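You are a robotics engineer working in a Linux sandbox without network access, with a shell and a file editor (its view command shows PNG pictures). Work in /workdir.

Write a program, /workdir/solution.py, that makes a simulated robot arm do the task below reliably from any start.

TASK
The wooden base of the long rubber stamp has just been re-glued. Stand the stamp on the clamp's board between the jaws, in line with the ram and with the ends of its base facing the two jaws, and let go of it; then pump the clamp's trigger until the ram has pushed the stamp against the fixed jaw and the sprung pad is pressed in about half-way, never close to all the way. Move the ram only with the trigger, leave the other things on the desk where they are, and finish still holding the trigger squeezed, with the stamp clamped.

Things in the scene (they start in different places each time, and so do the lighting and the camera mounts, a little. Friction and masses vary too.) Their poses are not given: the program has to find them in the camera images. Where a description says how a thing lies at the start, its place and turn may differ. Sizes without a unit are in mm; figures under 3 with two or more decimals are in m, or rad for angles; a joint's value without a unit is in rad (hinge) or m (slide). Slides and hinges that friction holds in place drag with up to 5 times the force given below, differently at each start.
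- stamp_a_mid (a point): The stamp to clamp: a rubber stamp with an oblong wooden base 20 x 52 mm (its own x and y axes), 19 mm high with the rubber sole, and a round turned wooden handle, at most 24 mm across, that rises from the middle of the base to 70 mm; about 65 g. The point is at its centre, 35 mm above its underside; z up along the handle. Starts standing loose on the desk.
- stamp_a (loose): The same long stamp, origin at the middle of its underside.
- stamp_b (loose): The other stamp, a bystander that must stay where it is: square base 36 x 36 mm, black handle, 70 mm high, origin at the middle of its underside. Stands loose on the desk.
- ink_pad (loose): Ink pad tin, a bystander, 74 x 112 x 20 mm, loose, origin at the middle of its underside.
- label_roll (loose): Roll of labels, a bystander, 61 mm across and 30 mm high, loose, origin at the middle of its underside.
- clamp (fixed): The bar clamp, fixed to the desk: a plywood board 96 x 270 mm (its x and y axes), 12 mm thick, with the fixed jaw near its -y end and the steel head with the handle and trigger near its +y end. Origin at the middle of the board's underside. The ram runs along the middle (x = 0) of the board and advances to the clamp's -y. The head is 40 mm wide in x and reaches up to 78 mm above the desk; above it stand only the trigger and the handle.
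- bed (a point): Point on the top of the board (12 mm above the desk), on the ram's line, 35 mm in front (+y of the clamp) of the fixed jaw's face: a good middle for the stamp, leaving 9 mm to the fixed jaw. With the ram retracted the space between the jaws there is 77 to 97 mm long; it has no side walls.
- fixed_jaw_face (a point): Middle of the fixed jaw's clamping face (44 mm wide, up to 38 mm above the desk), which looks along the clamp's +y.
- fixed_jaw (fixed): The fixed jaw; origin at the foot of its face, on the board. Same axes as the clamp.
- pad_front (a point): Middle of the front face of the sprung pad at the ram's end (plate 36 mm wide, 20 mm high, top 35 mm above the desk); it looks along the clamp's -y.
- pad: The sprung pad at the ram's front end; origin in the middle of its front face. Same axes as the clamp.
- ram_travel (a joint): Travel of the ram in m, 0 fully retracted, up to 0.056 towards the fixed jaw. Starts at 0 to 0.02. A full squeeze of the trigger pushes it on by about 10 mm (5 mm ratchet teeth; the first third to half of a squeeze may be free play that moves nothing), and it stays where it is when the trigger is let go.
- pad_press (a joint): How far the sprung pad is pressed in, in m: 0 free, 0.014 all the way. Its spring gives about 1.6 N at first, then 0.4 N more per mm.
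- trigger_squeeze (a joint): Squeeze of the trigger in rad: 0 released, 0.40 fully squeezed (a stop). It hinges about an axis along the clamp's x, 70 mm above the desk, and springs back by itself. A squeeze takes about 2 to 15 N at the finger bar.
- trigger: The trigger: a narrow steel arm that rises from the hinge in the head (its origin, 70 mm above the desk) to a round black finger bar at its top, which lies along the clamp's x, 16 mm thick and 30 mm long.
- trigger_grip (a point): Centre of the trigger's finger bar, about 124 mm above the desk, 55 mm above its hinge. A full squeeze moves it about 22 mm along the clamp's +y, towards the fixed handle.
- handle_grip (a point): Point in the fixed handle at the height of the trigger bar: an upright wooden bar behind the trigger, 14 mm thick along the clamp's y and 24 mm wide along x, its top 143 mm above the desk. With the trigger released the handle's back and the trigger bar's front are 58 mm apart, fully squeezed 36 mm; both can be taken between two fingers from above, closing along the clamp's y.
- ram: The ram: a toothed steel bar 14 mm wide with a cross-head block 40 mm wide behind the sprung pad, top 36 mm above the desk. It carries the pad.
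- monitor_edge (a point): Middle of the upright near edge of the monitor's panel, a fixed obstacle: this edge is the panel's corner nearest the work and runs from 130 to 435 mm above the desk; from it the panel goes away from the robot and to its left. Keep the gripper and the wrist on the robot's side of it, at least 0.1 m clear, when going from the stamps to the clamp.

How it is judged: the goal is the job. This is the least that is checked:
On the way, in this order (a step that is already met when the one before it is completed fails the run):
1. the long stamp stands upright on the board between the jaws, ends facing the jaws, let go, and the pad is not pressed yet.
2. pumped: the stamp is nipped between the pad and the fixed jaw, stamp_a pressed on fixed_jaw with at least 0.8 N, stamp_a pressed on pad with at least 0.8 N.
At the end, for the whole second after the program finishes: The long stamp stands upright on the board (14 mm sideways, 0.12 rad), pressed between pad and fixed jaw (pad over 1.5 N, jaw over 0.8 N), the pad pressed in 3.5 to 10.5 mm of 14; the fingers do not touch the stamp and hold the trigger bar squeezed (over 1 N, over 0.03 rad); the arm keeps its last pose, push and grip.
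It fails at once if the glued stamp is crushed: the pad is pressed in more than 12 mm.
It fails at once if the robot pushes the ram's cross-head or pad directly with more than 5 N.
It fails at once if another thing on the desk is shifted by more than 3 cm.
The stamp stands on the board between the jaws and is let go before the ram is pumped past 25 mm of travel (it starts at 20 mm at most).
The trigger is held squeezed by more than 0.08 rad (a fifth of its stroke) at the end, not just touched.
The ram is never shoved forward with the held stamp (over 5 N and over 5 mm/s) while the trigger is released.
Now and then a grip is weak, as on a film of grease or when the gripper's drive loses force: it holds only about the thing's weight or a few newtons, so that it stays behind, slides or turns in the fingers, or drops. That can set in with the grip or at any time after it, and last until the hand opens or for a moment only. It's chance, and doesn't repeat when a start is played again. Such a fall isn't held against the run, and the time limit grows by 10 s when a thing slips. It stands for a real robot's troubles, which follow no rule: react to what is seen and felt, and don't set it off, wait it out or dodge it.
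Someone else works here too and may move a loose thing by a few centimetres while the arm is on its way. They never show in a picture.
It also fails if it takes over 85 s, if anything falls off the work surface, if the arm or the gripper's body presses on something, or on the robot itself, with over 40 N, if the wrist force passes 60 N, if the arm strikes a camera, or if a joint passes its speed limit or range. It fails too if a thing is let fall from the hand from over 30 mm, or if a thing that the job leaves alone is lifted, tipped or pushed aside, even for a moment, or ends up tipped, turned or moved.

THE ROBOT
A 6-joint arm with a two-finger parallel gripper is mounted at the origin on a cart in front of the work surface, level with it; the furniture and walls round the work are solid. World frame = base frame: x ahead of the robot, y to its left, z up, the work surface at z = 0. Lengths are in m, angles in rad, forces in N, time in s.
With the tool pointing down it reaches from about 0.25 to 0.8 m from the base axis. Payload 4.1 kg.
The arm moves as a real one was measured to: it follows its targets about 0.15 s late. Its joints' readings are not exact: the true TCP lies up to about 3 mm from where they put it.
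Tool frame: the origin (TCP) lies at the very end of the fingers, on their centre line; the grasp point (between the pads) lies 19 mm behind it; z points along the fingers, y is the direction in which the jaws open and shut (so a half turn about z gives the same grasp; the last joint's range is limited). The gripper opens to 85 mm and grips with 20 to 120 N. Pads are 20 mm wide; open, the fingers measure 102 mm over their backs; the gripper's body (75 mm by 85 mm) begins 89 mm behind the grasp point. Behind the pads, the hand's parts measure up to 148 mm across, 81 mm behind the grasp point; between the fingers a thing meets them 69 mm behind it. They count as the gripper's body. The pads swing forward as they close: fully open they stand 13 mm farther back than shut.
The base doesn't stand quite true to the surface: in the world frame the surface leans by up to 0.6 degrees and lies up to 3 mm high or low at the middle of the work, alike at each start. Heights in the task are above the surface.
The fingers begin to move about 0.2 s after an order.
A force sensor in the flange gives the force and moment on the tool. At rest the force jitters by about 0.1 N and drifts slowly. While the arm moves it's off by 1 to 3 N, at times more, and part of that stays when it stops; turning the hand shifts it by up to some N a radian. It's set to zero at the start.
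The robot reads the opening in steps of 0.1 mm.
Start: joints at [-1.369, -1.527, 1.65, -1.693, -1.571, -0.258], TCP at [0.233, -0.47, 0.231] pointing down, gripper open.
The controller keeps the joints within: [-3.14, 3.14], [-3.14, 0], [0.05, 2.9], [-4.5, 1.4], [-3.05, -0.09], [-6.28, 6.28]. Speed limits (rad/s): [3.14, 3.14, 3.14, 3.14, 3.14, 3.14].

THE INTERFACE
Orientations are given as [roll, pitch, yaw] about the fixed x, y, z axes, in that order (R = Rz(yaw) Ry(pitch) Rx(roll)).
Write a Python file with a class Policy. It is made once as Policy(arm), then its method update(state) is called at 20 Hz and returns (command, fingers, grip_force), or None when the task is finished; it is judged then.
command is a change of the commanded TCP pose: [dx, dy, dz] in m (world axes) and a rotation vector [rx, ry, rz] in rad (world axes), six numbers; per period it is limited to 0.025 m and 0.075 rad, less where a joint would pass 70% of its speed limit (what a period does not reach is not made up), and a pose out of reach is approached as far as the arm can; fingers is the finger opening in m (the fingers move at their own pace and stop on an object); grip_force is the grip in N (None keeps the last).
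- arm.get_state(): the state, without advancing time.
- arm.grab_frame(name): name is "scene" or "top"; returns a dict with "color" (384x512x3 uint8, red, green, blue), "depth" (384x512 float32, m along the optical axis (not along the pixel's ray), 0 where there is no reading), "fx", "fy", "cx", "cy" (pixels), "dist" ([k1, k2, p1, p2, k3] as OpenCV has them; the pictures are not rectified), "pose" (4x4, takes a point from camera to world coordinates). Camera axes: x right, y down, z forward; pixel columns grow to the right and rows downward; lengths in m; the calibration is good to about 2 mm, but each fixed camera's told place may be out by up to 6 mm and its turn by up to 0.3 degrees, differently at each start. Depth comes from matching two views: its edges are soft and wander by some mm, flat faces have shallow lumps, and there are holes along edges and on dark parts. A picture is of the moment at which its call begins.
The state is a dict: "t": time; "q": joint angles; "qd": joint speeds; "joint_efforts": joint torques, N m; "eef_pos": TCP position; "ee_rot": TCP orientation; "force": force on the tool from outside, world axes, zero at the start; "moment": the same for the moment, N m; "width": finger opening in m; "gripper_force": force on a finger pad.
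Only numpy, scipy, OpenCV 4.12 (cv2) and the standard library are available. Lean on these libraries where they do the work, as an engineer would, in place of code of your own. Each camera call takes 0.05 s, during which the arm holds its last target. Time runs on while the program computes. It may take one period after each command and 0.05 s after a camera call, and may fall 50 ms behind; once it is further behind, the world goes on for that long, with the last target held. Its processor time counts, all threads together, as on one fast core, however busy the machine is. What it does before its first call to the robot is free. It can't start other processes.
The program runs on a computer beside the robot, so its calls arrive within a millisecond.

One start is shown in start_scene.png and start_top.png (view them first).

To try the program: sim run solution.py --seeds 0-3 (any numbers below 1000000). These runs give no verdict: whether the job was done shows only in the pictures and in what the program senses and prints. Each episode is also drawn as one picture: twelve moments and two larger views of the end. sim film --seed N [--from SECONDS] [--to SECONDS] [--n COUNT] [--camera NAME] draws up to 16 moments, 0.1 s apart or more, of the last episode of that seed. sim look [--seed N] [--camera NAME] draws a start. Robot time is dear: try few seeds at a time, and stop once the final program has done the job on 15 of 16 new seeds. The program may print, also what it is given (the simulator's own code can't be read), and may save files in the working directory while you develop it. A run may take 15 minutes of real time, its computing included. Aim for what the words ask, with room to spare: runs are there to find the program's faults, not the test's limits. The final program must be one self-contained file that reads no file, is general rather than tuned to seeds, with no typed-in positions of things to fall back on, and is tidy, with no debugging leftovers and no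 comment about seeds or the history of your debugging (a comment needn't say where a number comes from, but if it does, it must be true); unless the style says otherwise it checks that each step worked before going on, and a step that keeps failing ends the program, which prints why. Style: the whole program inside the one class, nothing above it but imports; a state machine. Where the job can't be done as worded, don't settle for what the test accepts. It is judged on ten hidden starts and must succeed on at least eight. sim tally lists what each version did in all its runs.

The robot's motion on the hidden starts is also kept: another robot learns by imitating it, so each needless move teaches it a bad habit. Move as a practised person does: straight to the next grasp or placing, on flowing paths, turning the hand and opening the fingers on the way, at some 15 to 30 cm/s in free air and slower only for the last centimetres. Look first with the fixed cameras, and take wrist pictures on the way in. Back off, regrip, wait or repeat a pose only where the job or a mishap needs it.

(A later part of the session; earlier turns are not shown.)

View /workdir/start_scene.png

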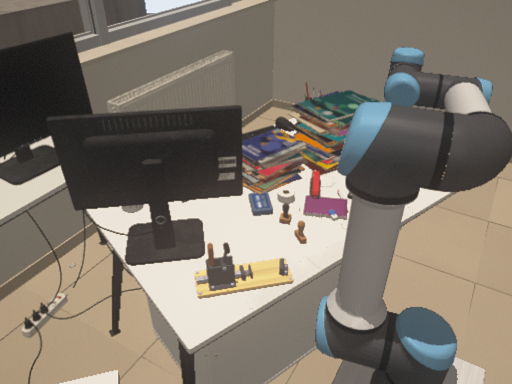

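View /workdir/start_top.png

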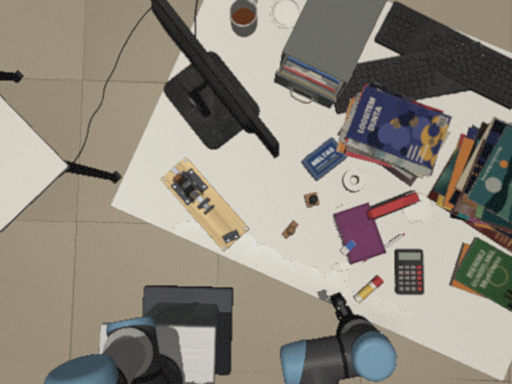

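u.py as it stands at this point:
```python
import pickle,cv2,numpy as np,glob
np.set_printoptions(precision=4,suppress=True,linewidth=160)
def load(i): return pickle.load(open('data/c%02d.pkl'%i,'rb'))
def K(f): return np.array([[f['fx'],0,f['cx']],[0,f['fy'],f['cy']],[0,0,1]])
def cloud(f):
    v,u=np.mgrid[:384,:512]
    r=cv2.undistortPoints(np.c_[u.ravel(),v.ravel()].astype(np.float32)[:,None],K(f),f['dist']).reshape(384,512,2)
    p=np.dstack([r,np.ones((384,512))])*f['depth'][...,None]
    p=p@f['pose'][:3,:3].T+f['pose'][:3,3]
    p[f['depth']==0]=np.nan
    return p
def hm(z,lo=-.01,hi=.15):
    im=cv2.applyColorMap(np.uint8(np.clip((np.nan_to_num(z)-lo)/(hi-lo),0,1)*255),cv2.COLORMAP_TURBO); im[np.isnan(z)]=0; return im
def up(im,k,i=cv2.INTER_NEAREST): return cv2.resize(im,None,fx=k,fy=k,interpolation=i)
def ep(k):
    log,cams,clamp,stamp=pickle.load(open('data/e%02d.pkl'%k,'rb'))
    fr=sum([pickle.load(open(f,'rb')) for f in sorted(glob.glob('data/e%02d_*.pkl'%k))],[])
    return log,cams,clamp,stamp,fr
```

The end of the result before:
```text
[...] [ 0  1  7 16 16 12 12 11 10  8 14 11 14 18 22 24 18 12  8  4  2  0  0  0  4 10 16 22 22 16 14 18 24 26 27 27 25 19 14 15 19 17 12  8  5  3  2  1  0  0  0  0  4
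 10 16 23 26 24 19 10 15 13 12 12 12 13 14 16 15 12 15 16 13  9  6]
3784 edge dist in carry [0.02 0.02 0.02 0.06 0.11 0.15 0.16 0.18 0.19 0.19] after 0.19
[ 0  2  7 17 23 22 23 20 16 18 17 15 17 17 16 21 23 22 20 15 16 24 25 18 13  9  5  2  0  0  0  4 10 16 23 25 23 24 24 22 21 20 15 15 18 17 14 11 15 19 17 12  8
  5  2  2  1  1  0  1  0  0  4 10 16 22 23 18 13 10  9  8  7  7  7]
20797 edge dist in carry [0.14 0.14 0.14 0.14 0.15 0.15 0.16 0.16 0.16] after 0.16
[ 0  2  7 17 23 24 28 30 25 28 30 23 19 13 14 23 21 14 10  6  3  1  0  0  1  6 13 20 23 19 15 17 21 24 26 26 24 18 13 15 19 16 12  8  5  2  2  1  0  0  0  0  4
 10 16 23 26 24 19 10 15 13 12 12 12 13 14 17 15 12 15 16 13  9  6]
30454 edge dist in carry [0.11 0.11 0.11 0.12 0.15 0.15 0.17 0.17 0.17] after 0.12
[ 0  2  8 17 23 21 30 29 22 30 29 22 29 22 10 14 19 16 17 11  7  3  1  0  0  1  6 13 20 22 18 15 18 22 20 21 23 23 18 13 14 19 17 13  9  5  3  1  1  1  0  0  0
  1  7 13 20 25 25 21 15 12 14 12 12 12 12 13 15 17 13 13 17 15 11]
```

```bash
cd /workdir; md5sum solution.py; sim run solution.py --seeds 300-315 | tee o.txt | grep -v "drawn\|printed:"; cat > e.py <<'E'
from u import *
import re
fs=re.findall(r'seed (\d+) drawn, picture: (\S+)',open('o.txt').read()); A=[];B=[]
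for s,f in fs:
    im=cv2.imread(f); a=up(im[675:,600:][190:370,200:400],2.2,cv2.INTER_CUBIC).copy(); cv2.putText(a,s,(5,25),0,.8,(0,0,255),2); A.append(a)
    b=up(im[675:,:600][130:330,170:470],1.5,cv2.INTER_CUBIC).copy(); cv2.putText(b,s,(5,25),0,.8,(0,0,255),2); B.append(b)
for X,n in((A,'z'),(B,'h')):
    X+=[X[0]*0]*(-len(X)%4); cv2.imwrite('pics/%s.png'%n,np.vstack([np.hstack(X[i:i+4]) for i in range(0,len(X),4)]))
E
python3 e.py
```

View /workdir/pics/z.png

```text
239097c5a1b004bdd918832615b3959f  solution.py
seed 300: ran (14.71 s, 0.11 s of it while the program computed)
  peaks (forces smoothed over 0.04 s; joint_speed as a share of its limit): {'wrist_N': 18.6, 'joint_speed': 0.51}; upsets: ['stamp_a was moved 15 mm at 1.8 s']
    1.9 s: the stamp has been moved; trying again.
    Clamped: the pad is pressed in 6.1 mm and the trigger is held.
seed 301: ran (17.4 s, 0.1 s of it while the program computed)
  peaks (forces smoothed over 0.04 s; joint_speed as a share of its limit): {'wrist_N': 29.22, 'joint_speed': 0.43}; upsets: ['stamp_a was moved 23 mm at 1.6 s']
    1.9 s: the stamp has been moved; trying again.
    Clamped: the pad is pressed in 6.7 mm and the trigger is held.
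seed 302: ran (13.75 s, 0.1 s of it while the program computed)
  peaks (forces smoothed over 0.04 s; joint_speed as a share of its limit): {'wrist_N': 19.71, 'joint_speed': 0.51}; upsets: ['stamp_a was moved 35 mm at 1.0 s']
    1.1 s: the stamp has been moved; trying again.
    Clamped: the pad is pressed in 7.1 mm and the trigger is held.
seed 303: ran (14.71 s, 0.11 s of it while the program computed)
  peaks (forces smoothed over 0.04 s; joint_speed as a share of its limit): {'wrist_N': 17.41, 'joint_speed': 0.49}
    Clamped: the pad is pressed in 6.7 mm and the trigger is held.
seed 304: ran (13.99 s, 0.09 s of it while the program computed)
  peaks (forces smoothed over 0.04 s; joint_speed as a share of its limit): {'wrist_N': 20.85, 'joint_speed': 0.52}
    Clamped: the pad is pressed in 7.3 mm and the trigger is held.
seed 305: ran (14.62 s, 0.07 s of it while the program computed)
  peaks (forces smoothed over 0.04 s; joint_speed as a share of its limit): {'wrist_N': 23.22, 'joint_speed': 0.52}; upsets: ['stamp_a was moved 32 mm at 0.6 s']
    0.8 s: the stamp has been moved; trying again.
    Clamped: the pad is pressed in 7.7 mm and the trigger is held.
seed 306: ran (13.39 s, 0.09 s of it while the program computed)
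  peaks (forces smoothed over 0.04 s; joint_speed as a share of its limit): {'wrist_N': 21.74, 'joint_speed': 0.51}; upsets: ['stamp_a was moved 31 mm at 0.7 s']
    0.8 s: the stamp has been moved; trying again.
    Clamped: the pad is pressed in 7.1 mm and the trigger is held.
seed 307: ran (17.38 s, 0.08 s of it while the program computed)
  peaks (forces smoothed over 0.04 s; joint_speed as a share of its limit): {'wrist_N': 19.74, 'joint_speed': 0.55}
    3.1 s: the grip gave way; trying again.
    4.6 s: the grip gave way; trying again.
    Clamped: the pad is pressed in 5.9 mm and the trigger is held.
seed 308: ran (13.48 s, 0.18 s of it while the program computed)
  peaks (forces smoothed over 0.04 s; joint_speed as a share of its limit): {'wrist_N': 25.8, 'joint_speed': 0.51}; upsets: ['stamp_a was moved 21 mm at 0.9 s']
    1.2 s: the stamp has been moved; trying again.
    Clamped: the pad is pressed in 6.9 mm and the trigger is held.
seed 309: ran (12.62 s, 0.22 s of it while the program computed)
  peaks (forces smoothed over 0.04 s; joint_speed as a share of its limit): {'wrist_N': 18.31, 'joint_speed': 0.51}
    Clamped: the pad is pressed in 8.1 mm and the trigger is held.
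seed 310: ran (14.35 s, 0.2 s of it while the program computed)
  peaks (forces smoothed over 0.04 s; joint_speed as a share of its limit): {'wrist_N': 19.68, 'joint_speed': 0.52}
    Clamped: the pad is pressed in 7.1 mm and the trigger is held.
seed 311: ran (15.75 s, 0.25 s of it while the program computed)
  peaks (forces smoothed over 0.04 s; joint_speed as a share of its limit): {'wrist_N': 17.01, 'joint_speed': 0.51}
    Clamped: the pad is pressed in 7.5 mm and the trigger is held.
seed 312: ran (13.62 s, 0.12 s of it while the program computed)
  peaks (forces smoothed over 0.04 s; joint_speed as a share of its limit): {'wrist_N': 19.76, 'joint_speed': 0.49}; upsets: ['stamp_a was moved 31 mm at 0.9 s']
    1.1 s: the stamp has been moved; trying again.
    Clamped: the pad is pressed in 7.3 mm and the trigger is held.
seed 313: ran (17.08 s, 0.18 s of it while the program computed)
  peaks (forces smoothed over 0.04 s; joint_speed as a share of its limit): {'wrist_N': 18.98, 'joint_speed': 0.51}; upsets: ['stamp_a was moved 16 mm at 1.1 s']
    1.2 s: the stamp has been moved; trying again.
    Clamped: the pad is pressed in 6.1 mm and the trigger is held.
seed 314: ran (14.1 s, 0.1 s of it while the program computed)
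  peaks (forces smoothed over 0.04 s; joint_speed as a share of its limit): {'wrist_N': 20.32, 'joint_speed': 0.52}; upsets: ['stamp_a was moved 18 mm at 1.1 s']
    1.5 s: the stamp has been moved; trying again.
    Clamped: the pad is pressed in 6.9 mm and the trigger is held.
seed 315: ran (14.98 s, 0.18 s of it while the program computed)
  peaks (forces smoothed over 0.04 s; joint_speed as a share of its limit): {'wrist_N': 21.43, 'joint_speed': 0.51}
    Clamped: the pad is pressed in 7.3 mm and the trigger is held.
16 run
```

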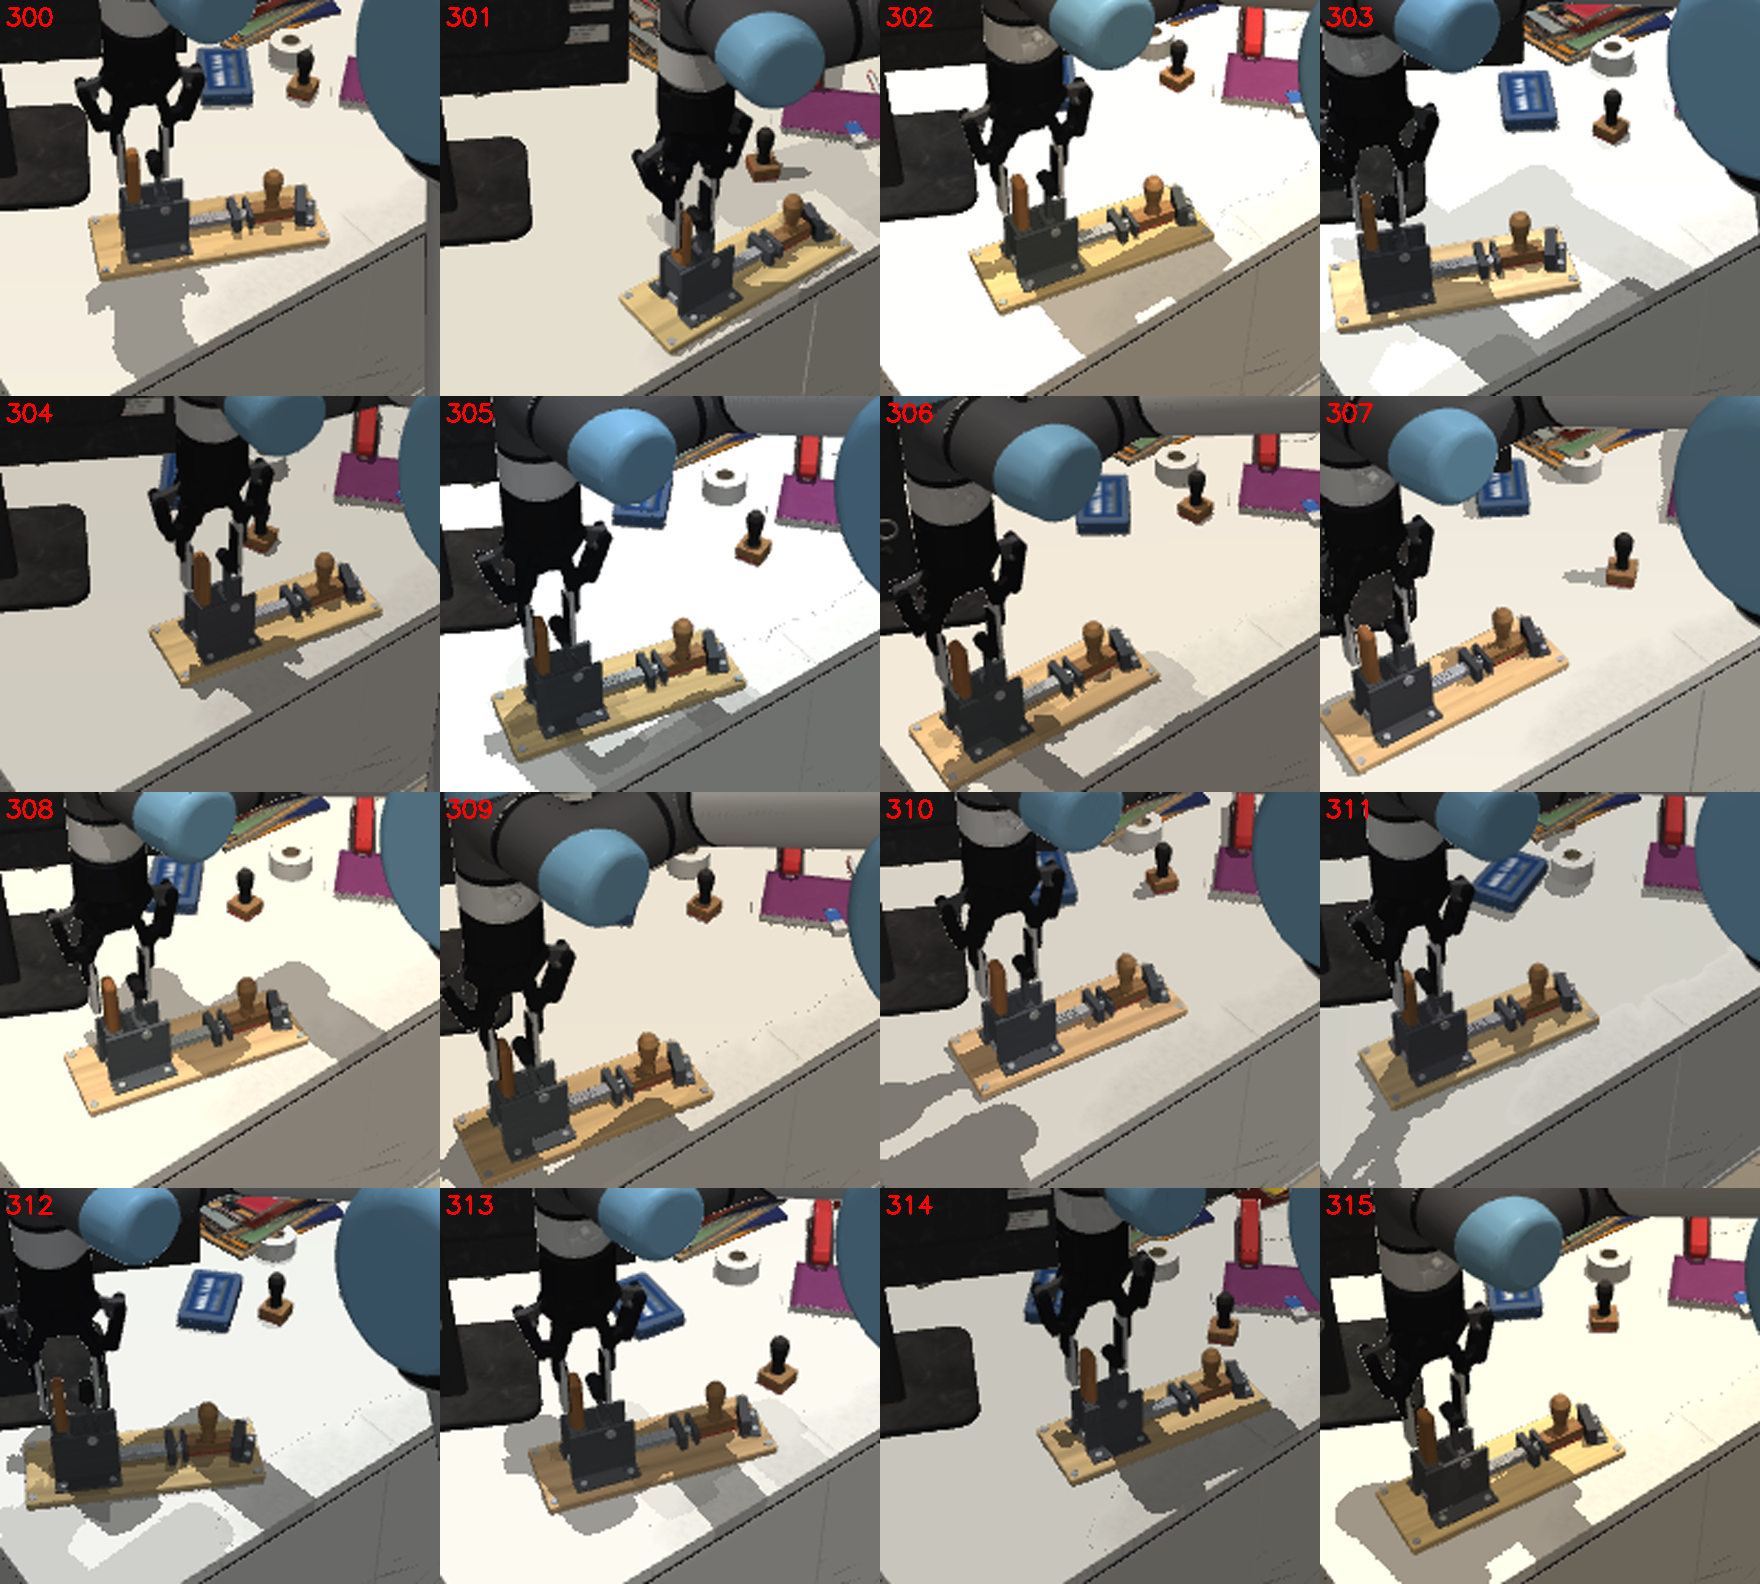

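```bash
cd /workdir; md5sum solution.py; wc -l solution.py; grep -n "dbg\|seed\|open(" solution.py; sim tally | tail -25; sim film --seed 301 --from 1.5 --to 9 --n 16; sim film --seed 307 --from 2.4 --to 6.2 --n 16; cat > b.py <<'E'
from u import *
import re
A=[]
for s,f in re.findall(r'seed (\d+) drawn, picture: (\S+)',open('o.txt').read()):
    im=cv2.imread(f); a=im[:225,:300]; b=im[450:675,900:1200]
    c=np.hstack([up(x[90:160,125:215],2.5,cv2.INTER_CUBIC) for x in (a,b)]).copy(); cv2.putText(c,s,(5,20),0,.6,(0,0,255),2); A.append(c)
cv2.imwrite('pics/b.png',np.vstack([np.hstack(A[i:i+4]) for i in range(0,16,4)]))
for s in (301,307): cv2.imwrite('pics/f%d.png'%s,cv2.imread(sorted(glob.glob('pics/part_*_%d.png'%s))[-1]))
E
python3 b.py
```

View /workdir/pics/b.png

View /workdir/pics/f301.png

View /workdir/pics/f307.png

```text
239097c5a1b004bdd918832615b3959f  solution.py
786 solution.py
version 1, cap.py: 12 runs, on seeds 0-11; peak wrist force 0 N, highest fall 0 mm, largest shift of a thing to be left alone 0 mm
version 2, exp1.py: 1 runs, on seeds 0; peak wrist force 34 N, highest fall 0 mm, largest shift of a thing to be left alone 0 mm
version 3, exp1.py: 1 runs, on seeds 5; peak wrist force 30 N, highest fall 0 mm, largest shift of a thing to be left alone 0 mm
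version 4, cap.py: 26 runs, on seeds 12-35,111,203; peak wrist force 0 N, highest fall 0 mm, largest shift of a thing to be left alone 0 mm
version 5, dev.py: 4 runs, on seeds 3,12,29,34; peak wrist force 21 N, highest fall 0 mm, largest shift of a thing to be left alone 0 mm
version 6, dev.py: 16 runs, on seeds 14,28,30-31,100-111; peak wrist force 27 N, highest fall 0 mm, largest shift of a thing to be left alone 0 mm
version 7, drop.py: 12 runs, on seeds 200-204; peak wrist force 61 N, highest fall 661 mm, largest shift of a thing to be left alone 0 mm
version 8, drop.py: 12 runs, on seeds 204-212; peak wrist force 63 N, highest fall 77 mm, largest shift of a thing to be left alone 0 mm
version 9, d2.py: 1 runs, on seeds 210; peak wrist force 2 N, highest fall 0 mm, largest shift of a thing to be left alone 0 mm
version 10, dev.py: 4 runs, on seeds 0,28,111,210; peak wrist force 22 N, highest fall 0 mm, largest shift of a thing to be left alone 0 mm
version 11, solution.py as it stands: 16 runs, on seeds 300-315; peak wrist force 29 N, highest fall 0 mm, largest shift of a thing to be left alone 0 mm
picture: /workdir/pics/part_4_301.png
picture: /workdir/pics/part_5_307.png
```

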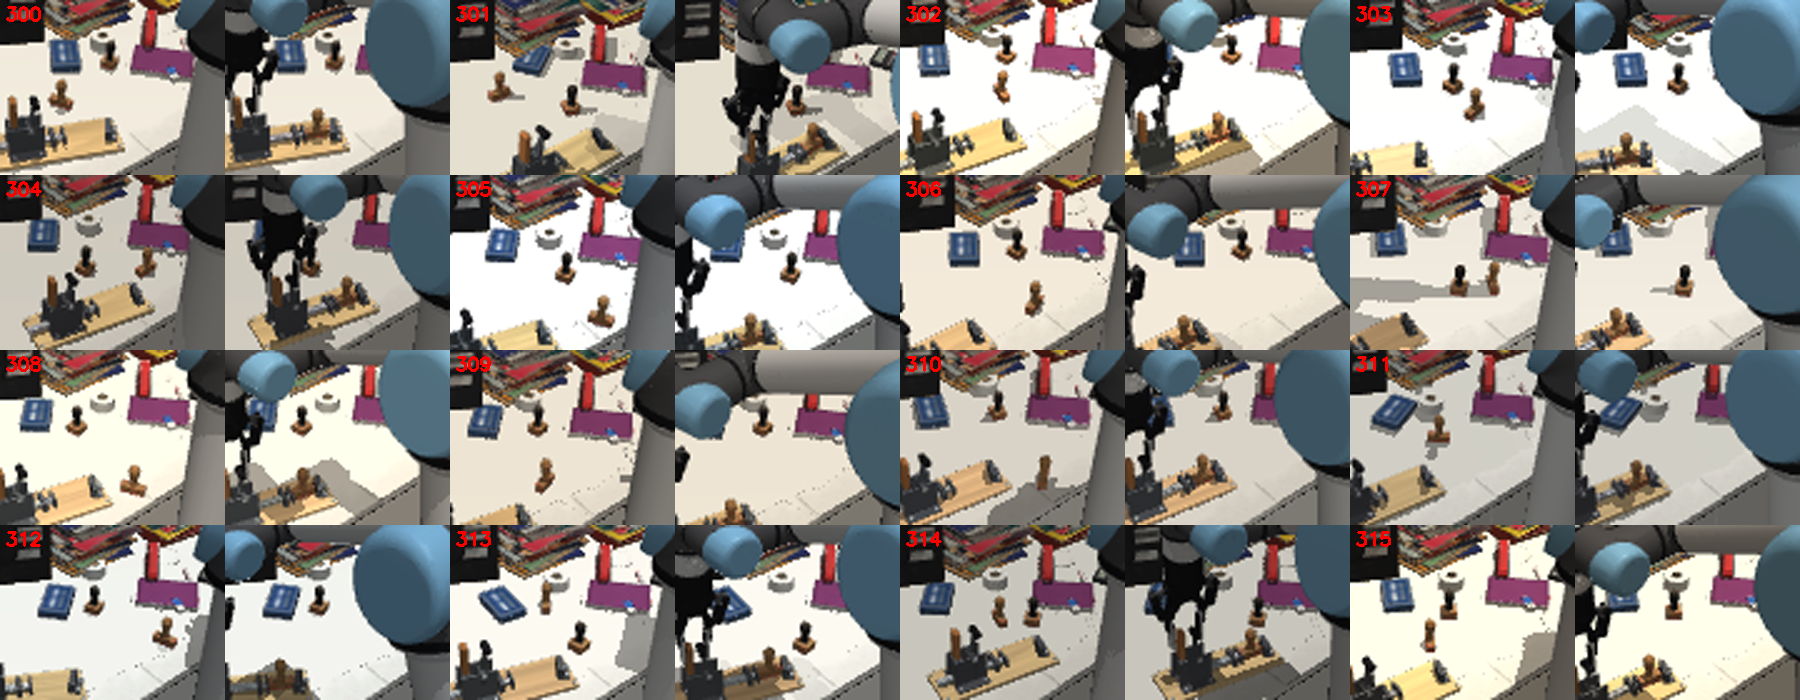

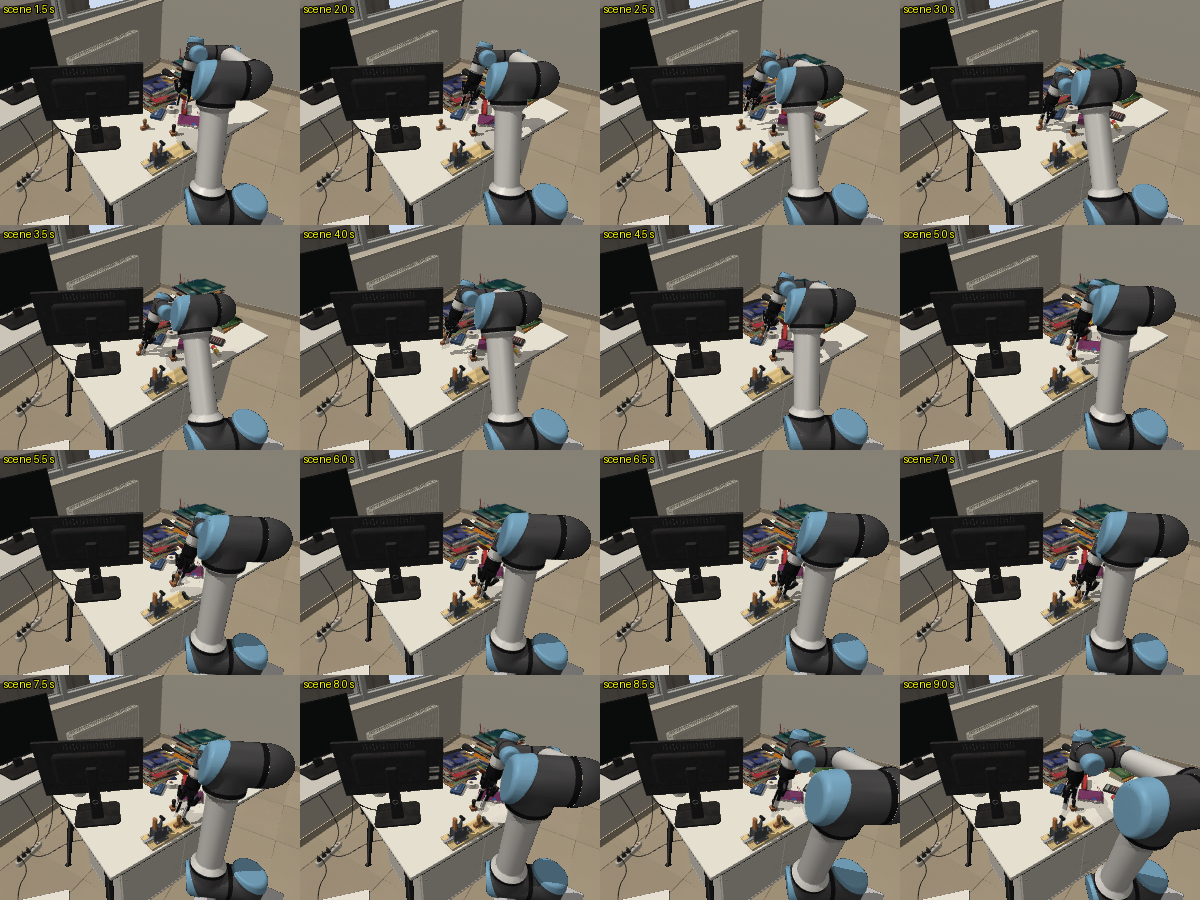

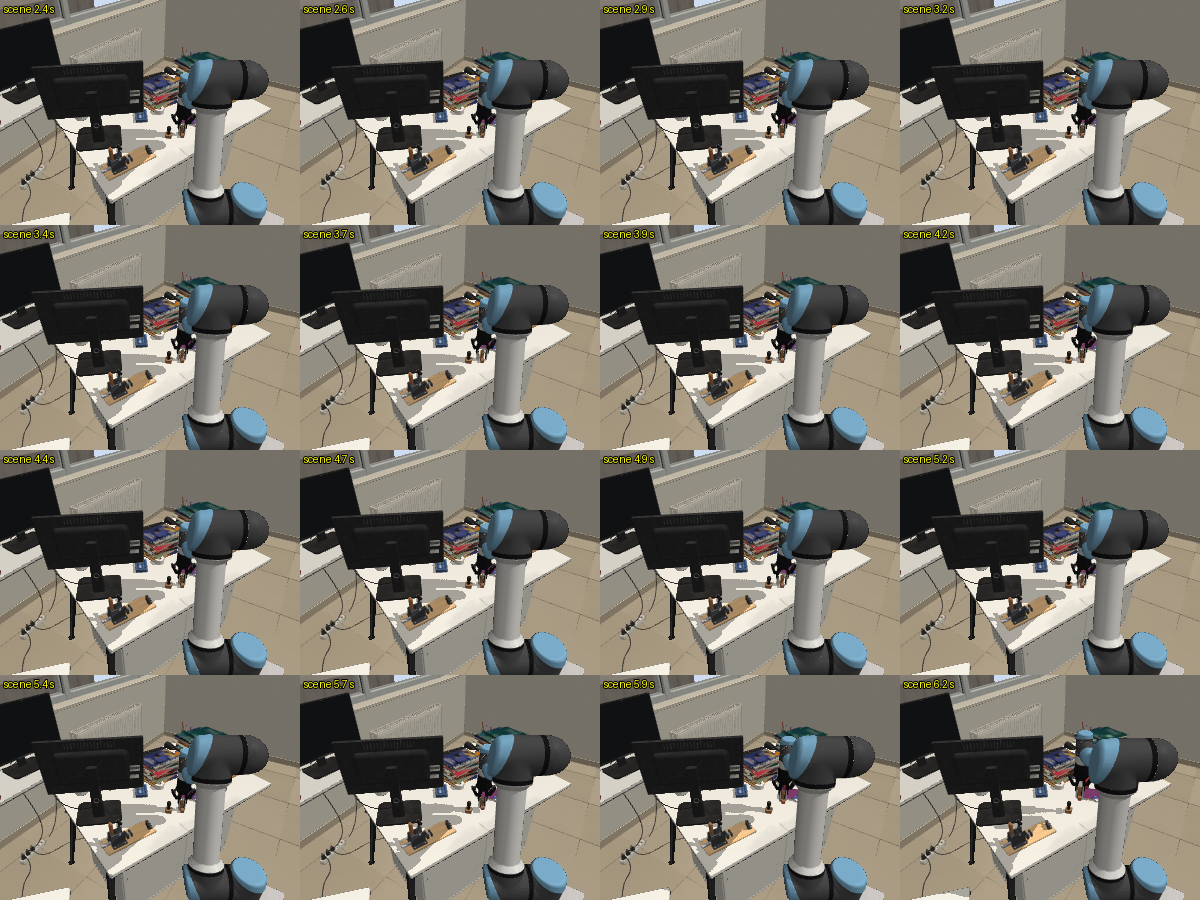

